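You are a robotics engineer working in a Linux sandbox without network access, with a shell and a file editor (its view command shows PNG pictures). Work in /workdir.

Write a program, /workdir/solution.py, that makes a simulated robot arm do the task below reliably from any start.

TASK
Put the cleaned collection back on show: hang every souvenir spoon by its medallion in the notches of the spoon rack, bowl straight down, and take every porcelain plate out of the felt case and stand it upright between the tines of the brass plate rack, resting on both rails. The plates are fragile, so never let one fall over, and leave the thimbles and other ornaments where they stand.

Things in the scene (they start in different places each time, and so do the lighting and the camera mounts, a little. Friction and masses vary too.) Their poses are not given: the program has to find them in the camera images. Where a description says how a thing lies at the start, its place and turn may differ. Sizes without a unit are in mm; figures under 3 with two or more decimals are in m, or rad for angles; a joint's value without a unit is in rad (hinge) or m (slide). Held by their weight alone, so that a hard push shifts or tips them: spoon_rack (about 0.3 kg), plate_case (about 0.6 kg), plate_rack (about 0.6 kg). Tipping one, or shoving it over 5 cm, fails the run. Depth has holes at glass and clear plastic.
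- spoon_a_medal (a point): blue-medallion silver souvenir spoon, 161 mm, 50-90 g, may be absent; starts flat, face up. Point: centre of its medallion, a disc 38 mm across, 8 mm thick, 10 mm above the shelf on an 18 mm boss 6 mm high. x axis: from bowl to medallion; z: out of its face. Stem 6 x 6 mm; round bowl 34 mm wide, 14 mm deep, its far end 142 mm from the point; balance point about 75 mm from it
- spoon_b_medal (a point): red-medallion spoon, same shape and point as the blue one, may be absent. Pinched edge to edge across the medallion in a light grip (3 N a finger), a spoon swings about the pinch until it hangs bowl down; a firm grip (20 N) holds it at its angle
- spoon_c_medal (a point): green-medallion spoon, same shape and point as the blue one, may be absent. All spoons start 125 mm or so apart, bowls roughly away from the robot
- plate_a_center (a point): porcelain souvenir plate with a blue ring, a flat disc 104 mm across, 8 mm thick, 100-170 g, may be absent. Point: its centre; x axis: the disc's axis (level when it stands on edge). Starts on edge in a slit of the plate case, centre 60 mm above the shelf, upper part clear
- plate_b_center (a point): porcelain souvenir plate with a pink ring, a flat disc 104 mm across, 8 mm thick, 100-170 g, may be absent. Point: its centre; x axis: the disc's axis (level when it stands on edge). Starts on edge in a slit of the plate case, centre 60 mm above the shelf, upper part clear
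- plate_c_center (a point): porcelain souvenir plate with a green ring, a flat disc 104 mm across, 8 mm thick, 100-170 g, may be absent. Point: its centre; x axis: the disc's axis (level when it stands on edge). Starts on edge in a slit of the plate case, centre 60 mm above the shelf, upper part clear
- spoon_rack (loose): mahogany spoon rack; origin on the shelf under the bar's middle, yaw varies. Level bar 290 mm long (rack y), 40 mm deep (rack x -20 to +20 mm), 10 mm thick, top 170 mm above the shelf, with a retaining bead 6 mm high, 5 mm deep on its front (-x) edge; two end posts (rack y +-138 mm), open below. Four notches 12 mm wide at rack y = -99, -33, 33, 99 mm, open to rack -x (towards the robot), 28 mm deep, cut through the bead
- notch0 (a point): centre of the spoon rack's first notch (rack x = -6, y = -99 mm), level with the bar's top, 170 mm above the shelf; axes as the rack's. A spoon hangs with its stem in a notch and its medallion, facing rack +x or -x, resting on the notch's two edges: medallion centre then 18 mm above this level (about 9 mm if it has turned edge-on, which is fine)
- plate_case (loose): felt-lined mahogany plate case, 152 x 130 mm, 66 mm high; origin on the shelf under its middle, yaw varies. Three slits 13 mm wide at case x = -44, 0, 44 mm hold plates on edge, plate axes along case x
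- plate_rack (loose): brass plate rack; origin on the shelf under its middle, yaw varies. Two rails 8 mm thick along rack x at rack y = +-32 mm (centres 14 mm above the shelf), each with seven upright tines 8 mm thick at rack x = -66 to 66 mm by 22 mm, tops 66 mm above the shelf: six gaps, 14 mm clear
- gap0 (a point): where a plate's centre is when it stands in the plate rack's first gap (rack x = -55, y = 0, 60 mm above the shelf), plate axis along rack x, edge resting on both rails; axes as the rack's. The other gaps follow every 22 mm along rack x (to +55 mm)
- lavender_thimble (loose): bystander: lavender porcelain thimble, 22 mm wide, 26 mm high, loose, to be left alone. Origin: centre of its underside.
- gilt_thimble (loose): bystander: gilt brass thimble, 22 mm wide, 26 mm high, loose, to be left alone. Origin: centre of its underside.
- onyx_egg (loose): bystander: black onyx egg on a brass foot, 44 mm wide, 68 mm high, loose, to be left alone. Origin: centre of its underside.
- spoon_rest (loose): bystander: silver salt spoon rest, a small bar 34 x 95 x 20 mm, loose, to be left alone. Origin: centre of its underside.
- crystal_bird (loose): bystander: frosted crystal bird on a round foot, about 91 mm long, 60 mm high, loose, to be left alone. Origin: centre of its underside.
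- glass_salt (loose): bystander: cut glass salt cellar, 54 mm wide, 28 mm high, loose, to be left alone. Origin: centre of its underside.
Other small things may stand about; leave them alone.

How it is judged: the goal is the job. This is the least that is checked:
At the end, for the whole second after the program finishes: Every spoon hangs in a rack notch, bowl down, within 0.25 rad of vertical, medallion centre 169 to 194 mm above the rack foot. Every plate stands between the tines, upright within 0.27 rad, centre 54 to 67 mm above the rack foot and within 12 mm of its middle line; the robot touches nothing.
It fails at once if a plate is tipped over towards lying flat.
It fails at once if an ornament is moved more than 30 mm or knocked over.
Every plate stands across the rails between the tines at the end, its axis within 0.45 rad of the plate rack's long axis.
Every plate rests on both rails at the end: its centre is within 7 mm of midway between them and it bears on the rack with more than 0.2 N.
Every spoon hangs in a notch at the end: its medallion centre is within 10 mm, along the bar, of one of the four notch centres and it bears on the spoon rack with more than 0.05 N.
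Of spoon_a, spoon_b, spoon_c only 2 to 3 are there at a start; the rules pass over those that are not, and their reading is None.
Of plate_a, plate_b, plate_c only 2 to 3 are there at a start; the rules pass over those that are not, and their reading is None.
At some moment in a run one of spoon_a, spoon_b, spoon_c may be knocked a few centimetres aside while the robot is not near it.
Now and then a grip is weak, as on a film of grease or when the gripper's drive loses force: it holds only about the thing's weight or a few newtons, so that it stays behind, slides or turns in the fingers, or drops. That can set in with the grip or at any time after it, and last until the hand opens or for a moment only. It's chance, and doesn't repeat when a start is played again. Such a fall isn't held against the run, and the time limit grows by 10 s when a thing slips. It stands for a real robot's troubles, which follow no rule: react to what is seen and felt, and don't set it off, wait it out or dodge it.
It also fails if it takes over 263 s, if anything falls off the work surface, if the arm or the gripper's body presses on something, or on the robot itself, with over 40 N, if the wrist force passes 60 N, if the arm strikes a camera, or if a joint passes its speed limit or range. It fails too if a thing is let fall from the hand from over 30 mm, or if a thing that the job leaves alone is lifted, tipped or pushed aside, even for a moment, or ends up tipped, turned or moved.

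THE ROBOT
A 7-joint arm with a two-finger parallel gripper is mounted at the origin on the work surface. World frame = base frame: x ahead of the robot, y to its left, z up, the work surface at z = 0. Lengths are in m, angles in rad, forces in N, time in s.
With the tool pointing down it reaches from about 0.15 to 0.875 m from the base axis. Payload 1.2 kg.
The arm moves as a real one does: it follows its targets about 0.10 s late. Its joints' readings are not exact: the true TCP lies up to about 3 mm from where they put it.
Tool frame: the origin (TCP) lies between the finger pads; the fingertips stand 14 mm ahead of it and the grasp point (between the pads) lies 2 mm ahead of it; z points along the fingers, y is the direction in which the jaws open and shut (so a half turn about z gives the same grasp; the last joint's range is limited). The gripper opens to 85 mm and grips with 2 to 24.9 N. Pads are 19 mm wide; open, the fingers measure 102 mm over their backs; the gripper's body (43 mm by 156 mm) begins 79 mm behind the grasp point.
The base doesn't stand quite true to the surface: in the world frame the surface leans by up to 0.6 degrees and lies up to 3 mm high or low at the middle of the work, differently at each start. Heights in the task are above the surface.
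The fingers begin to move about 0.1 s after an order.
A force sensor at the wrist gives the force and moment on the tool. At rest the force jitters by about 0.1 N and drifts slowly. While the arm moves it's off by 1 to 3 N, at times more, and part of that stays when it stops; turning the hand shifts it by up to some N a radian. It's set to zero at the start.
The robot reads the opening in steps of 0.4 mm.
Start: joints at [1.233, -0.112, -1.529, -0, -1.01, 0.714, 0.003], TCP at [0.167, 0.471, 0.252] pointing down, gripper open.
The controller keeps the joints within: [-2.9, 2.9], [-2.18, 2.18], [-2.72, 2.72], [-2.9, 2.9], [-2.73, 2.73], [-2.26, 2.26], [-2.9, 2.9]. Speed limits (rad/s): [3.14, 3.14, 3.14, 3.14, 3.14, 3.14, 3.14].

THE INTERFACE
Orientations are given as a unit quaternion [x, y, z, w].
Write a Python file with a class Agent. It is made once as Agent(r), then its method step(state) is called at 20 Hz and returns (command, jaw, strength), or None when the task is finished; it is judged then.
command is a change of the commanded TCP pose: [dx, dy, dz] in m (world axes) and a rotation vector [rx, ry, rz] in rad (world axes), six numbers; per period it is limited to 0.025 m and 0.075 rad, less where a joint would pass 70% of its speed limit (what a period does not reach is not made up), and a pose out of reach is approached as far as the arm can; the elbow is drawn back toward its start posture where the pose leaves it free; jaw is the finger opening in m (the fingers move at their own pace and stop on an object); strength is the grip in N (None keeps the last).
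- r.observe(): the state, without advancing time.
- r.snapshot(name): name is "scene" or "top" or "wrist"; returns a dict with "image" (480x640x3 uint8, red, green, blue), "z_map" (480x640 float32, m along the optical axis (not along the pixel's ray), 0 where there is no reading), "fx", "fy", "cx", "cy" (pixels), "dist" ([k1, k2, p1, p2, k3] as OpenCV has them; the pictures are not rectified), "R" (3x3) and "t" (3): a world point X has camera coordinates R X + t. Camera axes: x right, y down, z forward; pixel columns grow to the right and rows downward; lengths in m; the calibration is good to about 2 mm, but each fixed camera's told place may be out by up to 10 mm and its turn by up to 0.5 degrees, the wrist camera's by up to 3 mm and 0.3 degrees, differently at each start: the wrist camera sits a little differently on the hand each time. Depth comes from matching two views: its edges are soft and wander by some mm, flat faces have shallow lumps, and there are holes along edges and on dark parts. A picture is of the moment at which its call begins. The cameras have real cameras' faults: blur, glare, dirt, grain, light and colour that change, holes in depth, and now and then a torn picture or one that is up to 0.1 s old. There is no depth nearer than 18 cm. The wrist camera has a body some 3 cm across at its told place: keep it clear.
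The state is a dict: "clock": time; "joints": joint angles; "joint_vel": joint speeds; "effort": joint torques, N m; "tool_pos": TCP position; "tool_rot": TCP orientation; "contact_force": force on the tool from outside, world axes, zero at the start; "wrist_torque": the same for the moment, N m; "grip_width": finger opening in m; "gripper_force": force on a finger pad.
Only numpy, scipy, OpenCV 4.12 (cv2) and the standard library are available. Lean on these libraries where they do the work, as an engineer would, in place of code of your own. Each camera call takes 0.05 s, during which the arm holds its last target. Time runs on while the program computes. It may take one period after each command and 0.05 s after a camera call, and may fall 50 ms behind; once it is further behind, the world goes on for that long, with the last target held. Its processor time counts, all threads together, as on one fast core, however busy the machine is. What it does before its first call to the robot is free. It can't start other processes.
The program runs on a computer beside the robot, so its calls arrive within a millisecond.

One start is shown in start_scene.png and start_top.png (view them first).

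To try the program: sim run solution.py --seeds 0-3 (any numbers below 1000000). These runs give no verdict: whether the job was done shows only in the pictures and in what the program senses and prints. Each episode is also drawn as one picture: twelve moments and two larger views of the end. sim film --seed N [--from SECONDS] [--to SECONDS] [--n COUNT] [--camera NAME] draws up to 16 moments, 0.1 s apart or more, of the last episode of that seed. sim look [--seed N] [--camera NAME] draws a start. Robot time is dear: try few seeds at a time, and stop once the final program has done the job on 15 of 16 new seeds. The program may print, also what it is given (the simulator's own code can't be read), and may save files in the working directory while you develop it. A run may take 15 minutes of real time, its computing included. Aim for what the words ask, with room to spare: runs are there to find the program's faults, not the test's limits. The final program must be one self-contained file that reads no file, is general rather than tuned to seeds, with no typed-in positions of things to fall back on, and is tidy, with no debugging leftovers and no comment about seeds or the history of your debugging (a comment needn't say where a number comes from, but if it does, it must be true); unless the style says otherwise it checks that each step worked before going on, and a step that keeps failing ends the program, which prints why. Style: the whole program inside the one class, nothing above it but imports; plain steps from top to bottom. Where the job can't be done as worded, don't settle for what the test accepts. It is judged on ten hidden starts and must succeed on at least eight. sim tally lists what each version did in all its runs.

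View /workdir/start_scene.png

View /workdir/start_top.png

```bash
cd /workdir; ls -la; sim --help; sim run --help; sim film --help; sim look --help; nproc; python3 -V
```

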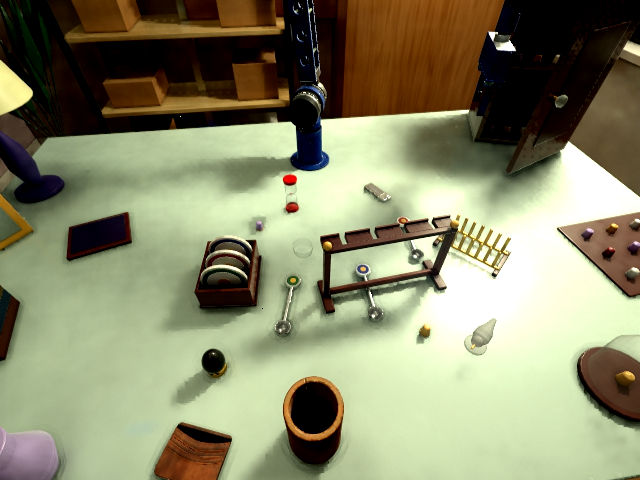

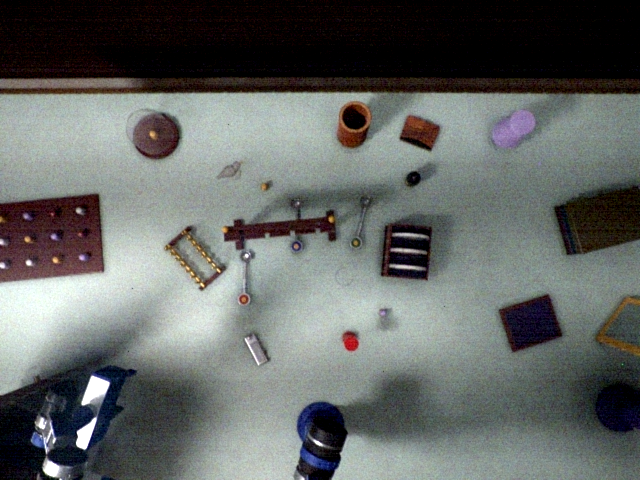

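```text
total 864
drwxr-xr-x  3 agent agent   4096 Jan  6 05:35 .
drwxr-xr-x 23 root  root    4096 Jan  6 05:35 ..
drwxr-xr-x  2 agent agent   4096 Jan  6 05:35 pics
-rw-r--r--  1 agent agent 357341 Jan  1  1970 start_scene.png
-rw-r--r--  1 agent agent 510956 Jan  1  1970 start_top.png
usage: sim [-h] {run,look,film,tally} ...

positional arguments:
  {run,look,film,tally}

options:
  -h, --help            show this help message and exit
usage: sim run [-h] [--seeds SEEDS] [--film] program

positional arguments:
  program

options:
  -h, --help     show this help message and exit
  --seeds SEEDS
  --film
usage: sim film [-h] [--seed SEED] [--from START] [--to STOP] [--n N]
                [--camera CAMERA]

options:
  -h, --help       show this help message and exit
  --seed SEED
  --from START
  --to STOP
  --n N
  --camera CAMERA
usage: sim look [-h] [--seed SEED] [--camera CAMERA]

options:
  -h, --help       show this help message and exit
  --seed SEED
  --camera CAMERA
4
Python 3.13.15
```

```bash
cd /workdir; for s in 1 2 3; do sim look --seed $s; done; sim look --seed 1 --camera wrist; ls pics; sim tally; python3 -c "import matplotlib" ; pip list 2>/dev/null
```

```text
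picture: /workdir/pics/look_1.png
picture: /workdir/pics/look_2.png
picture: /workdir/pics/look_3.png
picture: /workdir/pics/look_4.png
look_1.png
look_2.png
look_3.png
look_4.png
no runs yet
Traceback (most recent call last):
  File "<string>", line 1, in <module>
    import matplotlib
ModuleNotFoundError: No module named 'matplotlib'
```

View /workdir/pics/look_1.png

View /workdir/pics/look_2.png

View /workdir/pics/look_3.png

View /workdir/pics/look_4.png

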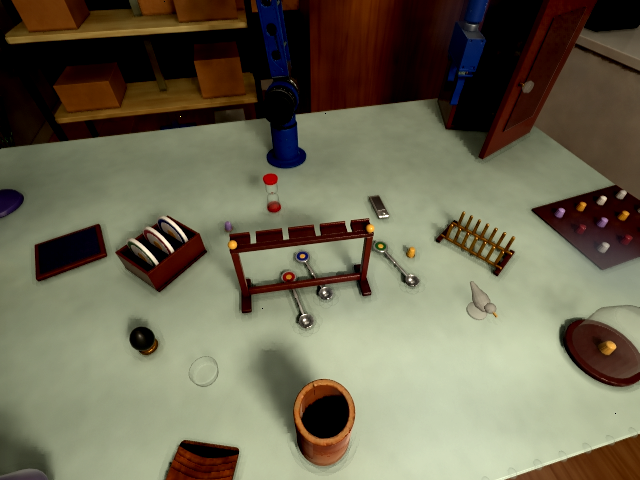

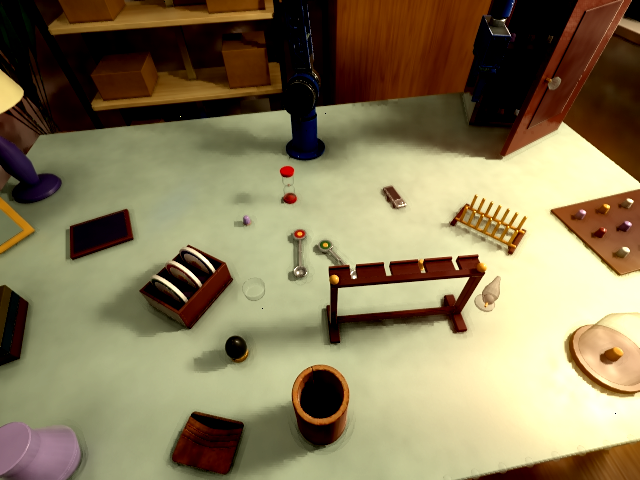

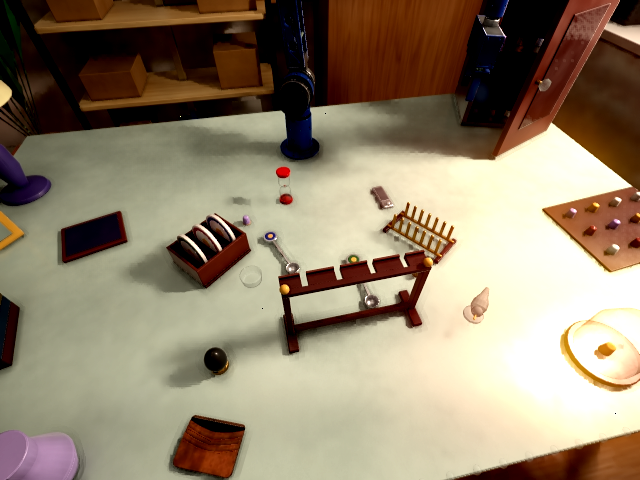

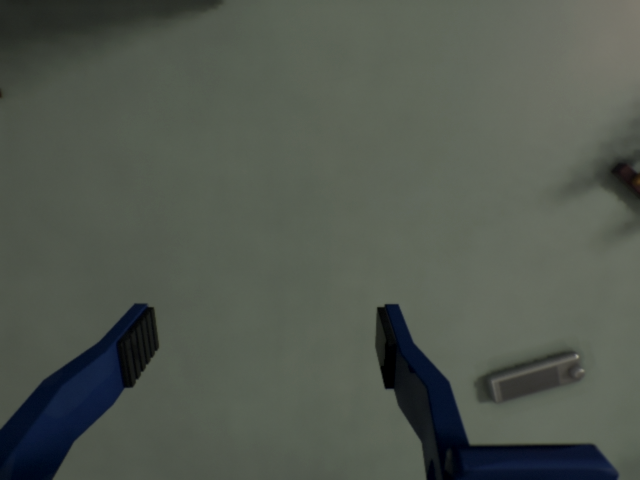

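```bash
cd /workdir; mkdir -p d; cat > probe0.py <<'E'
import numpy as np, pickle, os, time
class Agent:
    def __init__(s,r):
        s.r=r
    def step(s,st):
        d={n:[s.r.snapshot(n) for _ in range(3)] for n in ('scene','top','wrist')}
        d['st']=st
        k=int(abs(d['top'][0]['t'][0])*1e7)%100000
        pickle.dump(d,open(f'/workdir/d/s_{k}.pkl','wb'))
        print('key',k)
        return None
E
time sim run probe0.py --seeds 0-11; ls d
```

```text
seed 0: ran (1.75 s)
  peaks (forces smoothed over 0.04 s; joint_speed as a share of its limit): {'wrist_N': 0.22, 'joint_speed': 0.01}
  printed:
    key 76161
seed 1: ran (1.75 s)
  peaks (forces smoothed over 0.04 s; joint_speed as a share of its limit): {'wrist_N': 0.14, 'joint_speed': 0.0}
  printed:
    key 28710
seed 2: ran (1.75 s)
  peaks (forces smoothed over 0.04 s; joint_speed as a share of its limit): {'wrist_N': 0.25, 'joint_speed': 0.01}
  printed:
    key 7890
seed 3: ran (1.75 s)
  peaks (forces smoothed over 0.04 s; joint_speed as a share of its limit): {'wrist_N': 0.27, 'joint_speed': 0.01}
  printed:
    key 14951
seed 4: ran (1.75 s)
  peaks (forces smoothed over 0.04 s; joint_speed as a share of its limit): {'wrist_N': 0.21, 'joint_speed': 0.01}
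  printed:
    key 54586
seed 5: ran (1.75 s)
  peaks (forces smoothed over 0.04 s; joint_speed as a share of its limit): {'wrist_N': 0.27, 'joint_speed': 0.01}
  printed:
    key 12860
seed 6: ran (1.75 s)
  peaks (forces smoothed over 0.04 s; joint_speed as a share of its limit): {'wrist_N': 0.15, 'joint_speed': 0.01}
  printed:
    key 49247
seed 7: ran (1.75 s)
  peaks (forces smoothed over 0.04 s; joint_speed as a share of its limit): {'wrist_N': 0.22, 'joint_speed': 0.01}
  printed:
    key 50871
seed 8: ran (1.75 s)
  peaks (forces smoothed over 0.04 s; joint_speed as a share of its limit): {'wrist_N': 0.02, 'joint_speed': 0.0}
  printed:
    key 63429
seed 9: ran (1.75 s)
  peaks (forces smoothed over 0.04 s; joint_speed as a share of its limit): {'wrist_N': 0.07, 'joint_speed': 0.0}
  printed:
    key 87905
seed 10: ran (1.75 s)
  peaks (forces smoothed over 0.04 s; joint_speed as a share of its limit): {'wrist_N': 0.16, 'joint_speed': 0.01}
  printed:
    key 73201
seed 11: ran (1.75 s)
  peaks (forces smoothed over 0.04 s; joint_speed as a share of its limit): {'wrist_N': 0.12, 'joint_speed': 0.0}
  printed:
    key 76460
12 run
s_12860.pkl
s_14951.pkl
s_28710.pkl
s_49247.pkl
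s_50871.pkl
s_54586.pkl
s_63429.pkl
s_73201.pkl
s_76161.pkl
s_76460.pkl
s_7890.pkl
s_87905.pkl

real	0m26.321s
user	0m0.029s
sys	0m0.000s
```

```bash
cd /workdir; i=0; for k in 76161 28710 7890 14951 54586 12860 49247 50871 63429 87905 73201 76460; do mv d/s_$k.pkl d/start$i.pkl; i=$((i+1)); done
cat > u.py <<'E'
import numpy as np, cv2, pickle
from scipy.spatial.transform import Rotation as Rot
np.set_printoptions(precision=4,suppress=True,linewidth=160)
def K(s): return np.array([[s['fx'],0,s['cx']],[0,s['fy'],s['cy']],[0,0,1.]])
def cloud(s):
    uv=np.stack(np.meshgrid(np.arange(640),np.arange(480)),-1).reshape(-1,1,2).astype(np.float32)
    n=cv2.undistortPoints(uv,K(s),np.array(s['dist'])).reshape(480,640,2)
    z=s['z_map']
    P=np.dstack([n*z[...,None],z])
    return (P-np.array(s['t']))@np.array(s['R']), z>0
def hmap(s,lo=-0.01,hi=0.19):
    P,ok=cloud(s)
    h=np.clip((P[...,2]-lo)/(hi-lo),0,1)
    c=cv2.applyColorMap((h*255).astype(np.uint8),cv2.COLORMAP_TURBO); c[~ok]=0
    return c
def load(n): return pickle.load(open(f'/workdir/d/{n}.pkl','rb'))
E
python3 -c "
from u import *
d=load('start0')
print(d['st'])
for n in ('scene','top','wrist'):
    s=d[n][0]; print(n,{k:np.array(v) for k,v in s.items() if k not in('image','z_map')}, -np.array(s['R']).T@s['t'])
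s=d['wrist'][0]; Rt=Rot.from_quat(d['st']['tool_rot']).as_matrix()
print(Rt); print('cam in tool',Rt.T@(-np.array(s['R']).T@s['t']-d['st']['tool_pos'])); print(Rt.T@np.array(s['R']).T)
cv2.imwrite('pics/a.png',np.vstack([np.hstack([d[n][0]['image'][...,::-1],hmap(d[n][0])]) for n in ('scene','top','wrist')]))
T=[cv2.resize(np.mean([x['image'] for x in load(f'start{i}')['top']],0).astype(np.uint8)[100:400,120:520,::-1],None,fx=1.3,fy=1.3) for i in range(12)]
cv2.imwrite('pics/b.png',np.vstack([np.hstack(T[i*3:i*3+3]) for i in range(4)]))
"
```

View /workdir/pics/a.png

View /workdir/pics/b.png

```text
{'clock': 0.0, 'joints': array([ 1.2346, -0.1078, -1.5338,  0.    , -1.0155,  0.7111,  0.0035]), 'joint_vel': array([-0.0022,  0.0012, -0.0034,  0.0006,  0.0035,  0.0103,  0.0003]), 'effort': array([ -0.0261, -13.0072,  15.2867,  -0.5412,   1.2642,   0.0298,   0.0046]), 'tool_pos': array([0.1655, 0.469 , 0.2478]), 'tool_rot': array([-0.5774,  0.8164, -0.0032, -0.0045]), 'contact_force': array([0., 0., 0.]), 'wrist_torque': array([-0.0017, -0.0011, -0.0026]), 'gripper_force': 0.0, 'grip_width': 0.084744}
scene {'fx': array(332.1778), 'fy': array(332.1778), 'cx': array(319.5), 'cy': array(239.5), 'dist': array([ 0.001 , -0.0002,  0.    ,  0.    ,  0.    ]), 'R': array([[ 0.1896,  0.9818,  0.0125],
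       [ 0.7456, -0.1357, -0.6524],
       [-0.6388,  0.133 , -0.7578]]), 't': array([-0.0793, -0.3076,  1.185 ])} [ 1.0013 -0.1215  0.6983]
top {'fx': array(435.75), 'fy': array(434.58), 'cx': array(321.75), 'cy': array(248.39), 'dist': array([-0.0518,  0.0537,  0.0002,  0.0013, -0.0175]), 'R': array([[-0.0102, -0.9999, -0.0037],
       [-0.9979,  0.0104, -0.0637],
       [ 0.0638,  0.0031, -0.998 ]]), 't': array([-0.0276,  0.537 ,  1.2448])} [ 0.4563 -0.0371  1.2764]
wrist {'fx': array(436.3733), 'fy': array(437.6667), 'cx': array(319.5), 'cy': array(239.5), 'dist': array([-0.0778,  0.055 ,  0.    ,  0.    ,  0.    ]), 'R': array([[ 0.9427, -0.3337,  0.0014],
       [-0.3185, -0.8984,  0.3024],
       [-0.0996, -0.2855, -0.9532]]), 't': array([-0.0183,  0.4348,  0.5412])} [0.2097 0.5391 0.3844]
[[-0.3332 -0.9429 -0.0037]
 [-0.9428  0.3332 -0.0104]
 [ 0.011   0.     -0.9999]]
cam in tool [-0.0793 -0.0183 -0.1375]
[[ 0.0005  0.9565  0.2919]
 [-1.      0.0009 -0.0012]
 [-0.0014 -0.2919  0.9565]]
```

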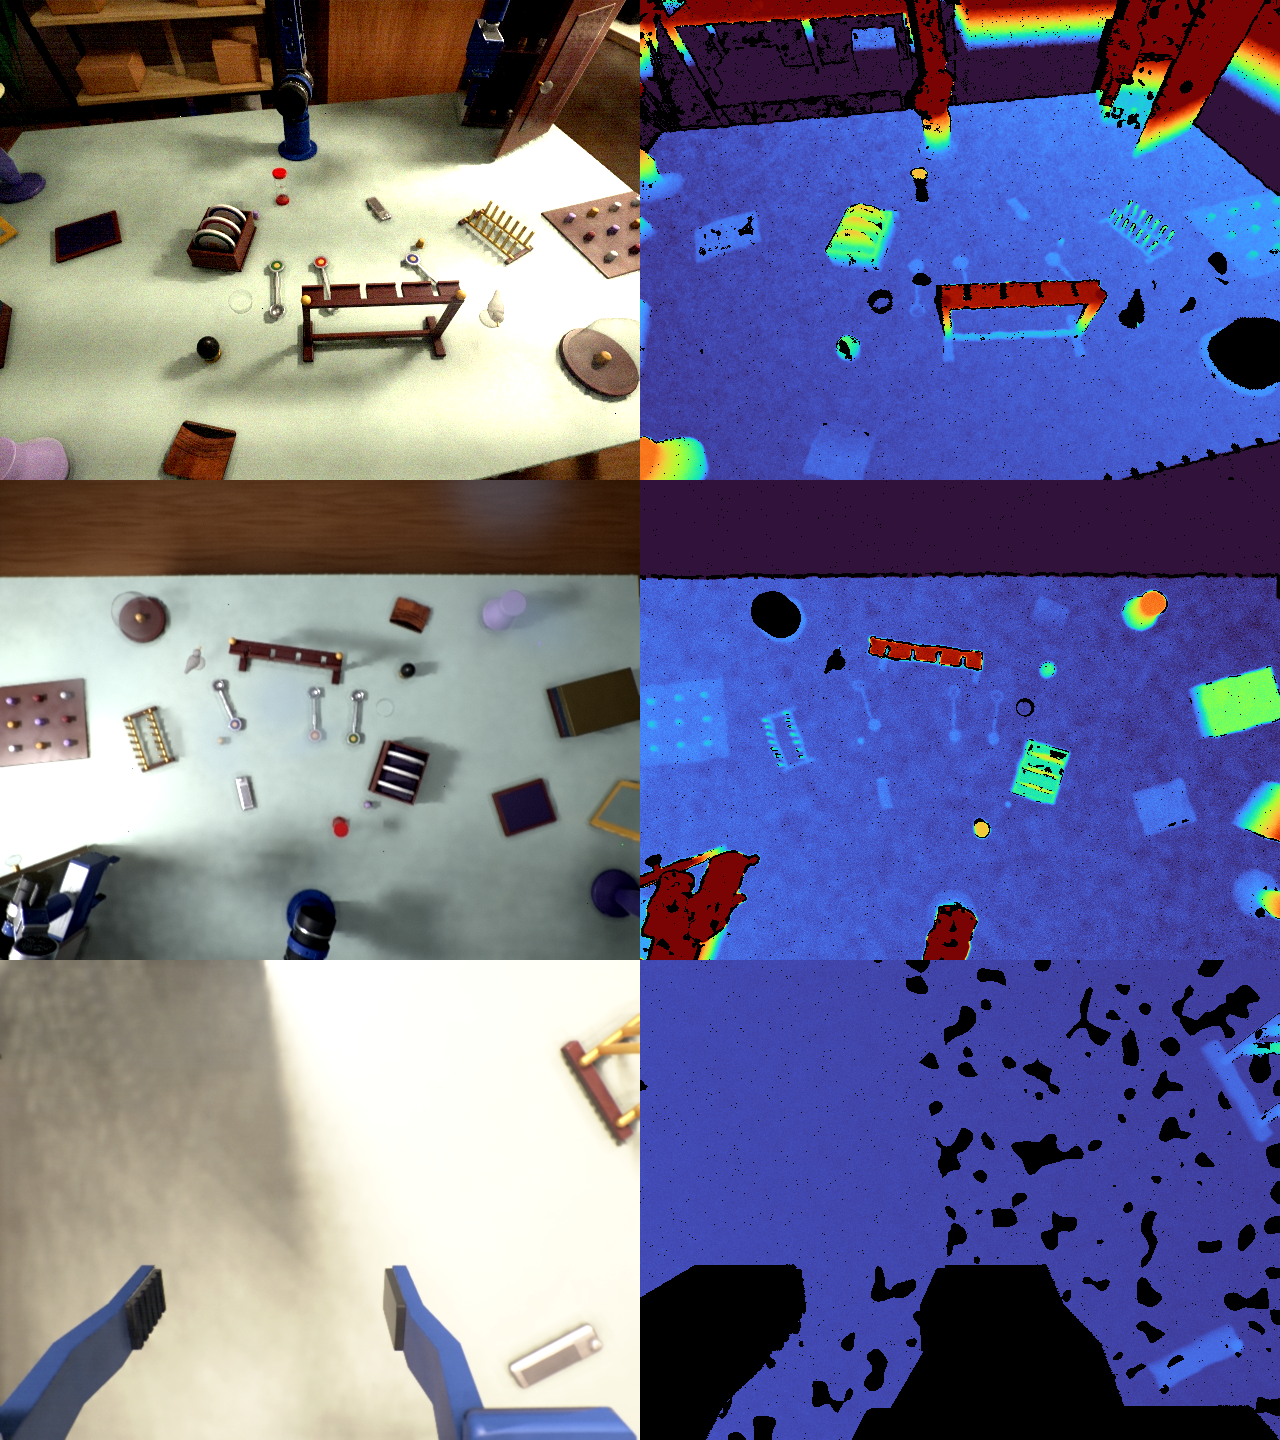

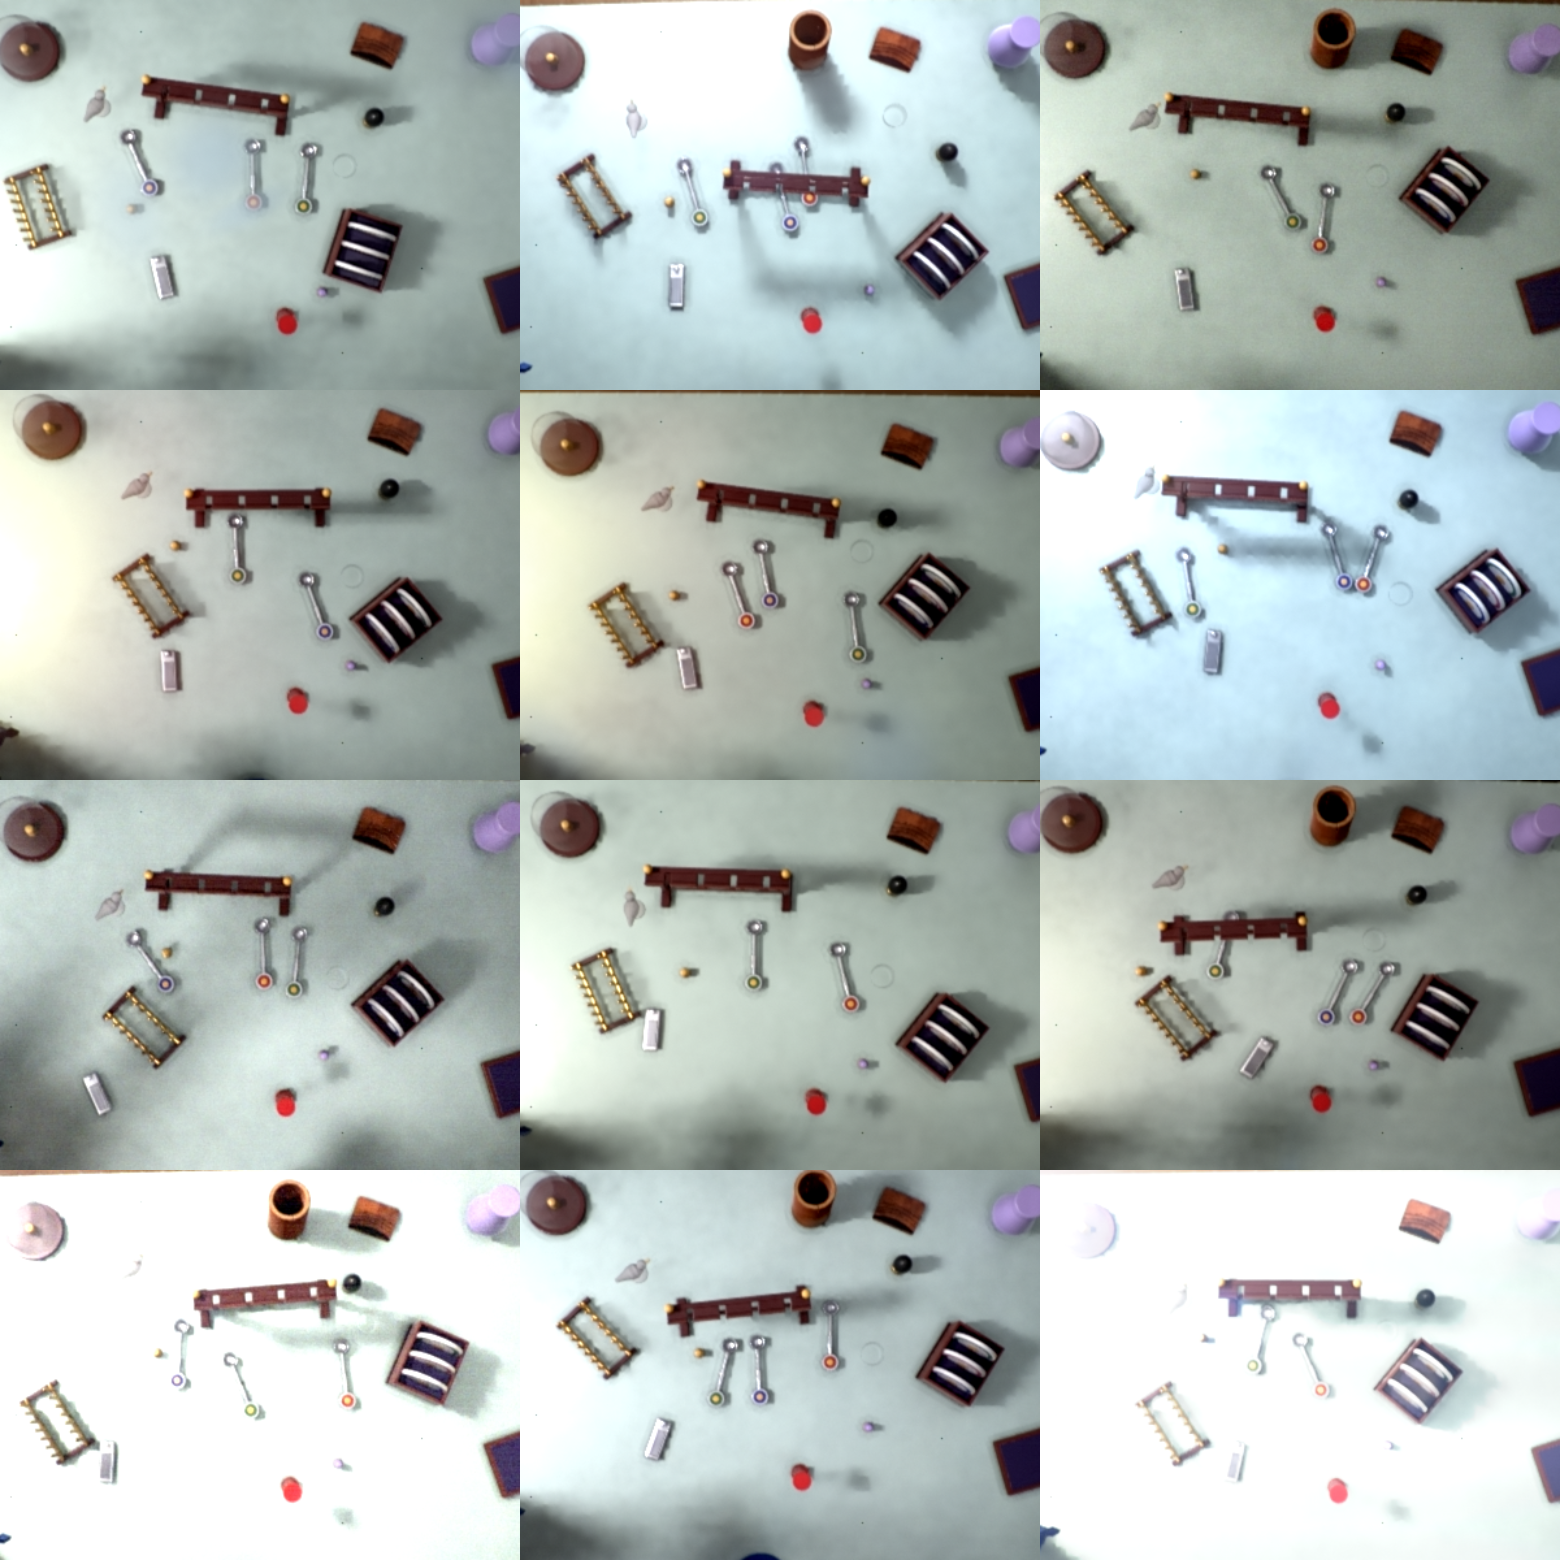

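```bash
cd /workdir; cat > base.txt <<'E'
import numpy as np, pickle, cv2
from scipy.spatial.transform import Rotation as Rot
class Agent:
    def __init__(s,r):
        s.r=r; s.g=None; s.jaw=0.085; s.f=10; s.log=[]; s.d={}
    def step(s,st):
        s.st=st
        if s.g is None:
            s.p=np.array(st['tool_pos']); s.R=Rot.from_quat(st['tool_rot']); s.g=s.main()
            s.k=int(abs(s.r.snapshot('top')['t'][0])*1e7)%100000
        s.log.append((st,s.p.copy(),s.R.as_quat()))
        c=next(s.g,'end')
        if isinstance(c,str):
            s.d['log']=s.log
            keys=[76161,28710,7890,14951,54586,12860,49247,50871,63429,87905,73201,76460]
            pickle.dump(s.d,open(f'/workdir/d/{s.NAME}{keys.index(s.k) if s.k in keys else s.k}.pkl','wb')); return None
        return (np.zeros(6) if c is None else c), s.jaw, s.f
    def ori(s,yaw,lean=0):
        return Rot.from_euler('z',yaw)*Rot.from_euler('y',np.pi-lean)
    def move(s,p,R=None,v=0.25,w=0.9):
        p=np.array(p,float); R=s.R if R is None else R
        p0,R0=s.p.copy(),s.R; rv=(R*R0.inv()).as_rotvec()
        n=int(max(np.linalg.norm(p-p0)/v,np.linalg.norm(rv)/w,0.2)*1.5*20)+1
        for i in range(1,n+1):
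            u=i/n; u=u*u*(3-2*u)
            pn=p0+u*(p-p0); Rn=Rot.from_rotvec(u*rv)*R0
            c=np.r_[pn-s.p,(Rn*s.R.inv()).as_rotvec()]; s.p,s.R=pn,Rn
            yield c
    def wait(s,t):
        for _ in range(int(t*20)): yield None
    def snap(s,tag,names=('wrist','wrist')):
        s.d[tag]=[dict(s.r.snapshot(n),st=s.r.observe(),name=n) for n in names]
        st=s.st
        print(tag,round(st['clock'],1),np.round((st['tool_pos']-s.p)*1e3,1),np.round((Rot.from_quat(st['tool_rot'])*s.R.inv()).as_rotvec(),3),np.round(st['joints'],2),np.round(st['contact_force'],2),round(st['grip_width'],4),round(st['gripper_force'],1))
E
cp base.txt probe1.py; cat >> probe1.py <<'E'
    NAME='sv'
    def main(s):
        for i,(x,y) in enumerate([(0.33,0.33),(0.38,0.12),(0.45,0.05),(0.38,-0.08),(0.33,-0.25)]):
            yield from s.move([x,y,0.29],s.ori(np.arctan2(y,x)*0.7,0.3))
            yield from s.wait(0.5)
            s.snap(f'v{i}')
        yield from s.move([0.45,0.0,0.29],s.ori(0,0))
        for j in (0.085,0.04,0.0):
            s.jaw=j; yield from s.wait(1.0); s.snap(f'j{j}',('wrist','scene'))
        s.jaw=0.05
        yield from s.move([0.7,-0.05,0.33],s.ori(0,0)); yield from s.wait(0.6); s.snap('h0',('scene','top'))
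        yield from s.move([0.7,-0.05,0.33],s.ori(1.4,0)); yield from s.wait(0.6); s.snap('h1',('scene','top'))
        yield from s.move([0.4,0.1,0.25],s.ori(-0.3,0.8)); yield from s.wait(0.6); s.snap('h2',('scene','top'))
        yield from s.move([0.35,0.0,0.25],s.ori(0.5,0.8)); yield from s.wait(0.6); s.snap('h3',('scene','top'))
E
time sim run probe1.py --seeds 1,9
```

```text
seed 1: ran (25.75 s)
  peaks (forces smoothed over 0.04 s; joint_speed as a share of its limit): {'wrist_N': 1.8, 'joint_speed': 0.74}
  printed:
    v0 1.9 [1.5 3.  4.6] [ 0.007 -0.009 -0.001] [ 0.87 -0.44 -1.74 -0.1  -1.02  0.52  0.31] [-0.54 -0.09  0.06] 0.0847 0.0
    v1 3.8 [2.4 2.  4.9] [ 0.004 -0.012 -0.003] [ 0.36 -0.63 -1.85 -0.04 -1.1   0.5   0.14] [-0.71  0.27 -0.41] 0.0847 0.0
    v2 5.0 [2.1 2.9 4.6] [ 0.003 -0.012 -0.001] [ 0.13 -0.48 -1.77 -0.02 -1.03  0.51  0.06] [-1.17 -0.13  0.02] 0.0847 0.0
    v3 6.5 [2.6 2.9 4.8] [-0.    -0.012 -0.001] [-0.22 -0.66 -1.86  0.02 -1.12  0.51 -0.07] [-1.09  0.03 -0.34] 0.0847 0.0
    v4 8.2 [2.9 3.1 4.6] [-0.002 -0.013 -0.002] [-0.71 -0.59 -1.83  0.08 -1.08  0.51 -0.24] [-1.12  0.74 -0.18] 0.0847 0.0
    j0.085 11.0 [2.4 2.4 4.8] [ 0.    -0.012 -0.003] [ 0.01 -0.24 -1.55  0.   -1.08  0.74  0.01] [-0.67 -0.09  0.07] 0.0847 0.0
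    j0.04 12.1 [2.4 2.2 4.7] [ 0.    -0.012 -0.003] [ 0.01 -0.24 -1.55 -0.   -1.08  0.74  0.01] [-0.61  0.01 -0.1 ] 0.04 0.0
    j0.0 13.2 [2.5 2.2 4.7] [ 0.    -0.012 -0.003] [ 0.01 -0.24 -1.55 -0.   -1.08  0.74  0.01] [-0.78 -0.2   0.19] 0.0004 0.0
    h0 15.4 [2.9 2.2 5. ] [-0.    -0.012 -0.003] [-0.07  0.41 -0.84  0.   -0.81  1.06 -0.06] [-0.84 -0.11 -0.01] 0.0499 0.0
    h1 18.5 [2.3 1.6 4.7] [ 0.012 -0.002 -0.003] [-0.07  0.42 -0.84  0.01 -0.79  1.09 -1.47] [-0.13  0.11  0.25] 0.0499 0.0
    h2 22.3 [1.9 1.3 2.3] [-0.004 -0.009 -0.003] [ 1.   -0.89 -2.28 -0.78 -1.04  0.46  1.26] [-1.15  0.3  -0.4 ] 0.0499 0.0
    h3 24.4 [ 6.2 26.  -8.9] [-0.012  0.034 -0.202] [-0.62 -1.21 -2.35  0.58 -1.26  0.23 -0.8 ] [-1.14 -0.24 -0.23] 0.0499 0.0
seed 9: ran (25.85 s, 0.1 s of it while the program computed)
  peaks (forces smoothed over 0.04 s; joint_speed as a share of its limit): {'wrist_N': 1.79, 'joint_speed': 0.74}
  printed:
    v0 1.9 [3.  0.3 2.2] [ 0.002 -0.006 -0.005] [ 0.87 -0.44 -1.75 -0.1  -1.02  0.52  0.31] [-0.27 -0.37 -0.34] 0.0847 0.0
    v1 3.8 [3.  0.1 2.6] [ 0.    -0.008 -0.005] [ 0.35 -0.62 -1.85 -0.05 -1.1   0.51  0.14] [-0.31 -0.61 -0.4 ] 0.0847 0.0
    v2 5.0 [2.7 1.  2.3] [-0.    -0.007 -0.003] [ 0.13 -0.48 -1.77 -0.02 -1.03  0.51  0.05] [-0.43 -0.46 -0.22] 0.0847 0.0
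    v3 6.5 [3.2 1.  2.5] [-0.002 -0.007 -0.002] [-0.22 -0.65 -1.87  0.02 -1.11  0.51 -0.07] [ 0.02 -0.13 -0.11] 0.0847 0.0
    v4 8.2 [3.5 1.3 2.3] [-0.003 -0.007 -0.003] [-0.71 -0.58 -1.83  0.08 -1.08  0.51 -0.24] [-0.78 -0.66 -0.47] 0.0847 0.0
    j0.085 11.0 [3.  0.5 2.5] [-0.003 -0.007 -0.003] [ 0.01 -0.23 -1.55 -0.   -1.08  0.74  0.01] [-0.49 -0.58 -0.18] 0.0847 0.0
    j0.04 12.1 [3.1 0.4 2.4] [-0.003 -0.007 -0.003] [ 0.01 -0.23 -1.55 -0.   -1.08  0.74  0.01] [-0.66 -0.64 -0.12] 0.04 0.0
    j0.0 13.2 [3.1 0.4 2.4] [-0.003 -0.007 -0.003] [ 0.01 -0.23 -1.55 -0.   -1.08  0.74  0.01] [-0.63 -0.68 -0.04] 0.0004 0.0
    h0 15.4 [3.4 0.4 2.6] [-0.003 -0.007 -0.003] [-0.07  0.42 -0.84 -0.   -0.81  1.07 -0.06] [-0.51 -0.46 -0.53] 0.0499 0.0
    h1 18.5 [3.  0.4 2.9] [ 0.006 -0.005 -0.003] [-0.07  0.42 -0.84  0.01 -0.79  1.08 -1.47] [-0.17 -0.09 -0.15] 0.0499 0.0
    h2 22.3 [ 2.7 -0.1  0.8] [-0.003 -0.005 -0.005] [ 0.99 -0.88 -2.28 -0.77 -1.04  0.46  1.25] [-1.05 -0.32 -0.39] 0.0499 0.0
    h3 24.4 [  7.   24.2 -10.8] [-0.015  0.036 -0.201] [-0.62 -1.21 -2.35  0.58 -1.26  0.23 -0.81] [-0.19 -0.34 -0.17] 0.0499 0.0
seed 1 drawn, picture: /workdir/pics/film_14_1.png
seed 9 drawn, picture: /workdir/pics/film_14_9.png
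2 run

real	0m35.813s
user	0m0.027s
sys	0m0.005s
```

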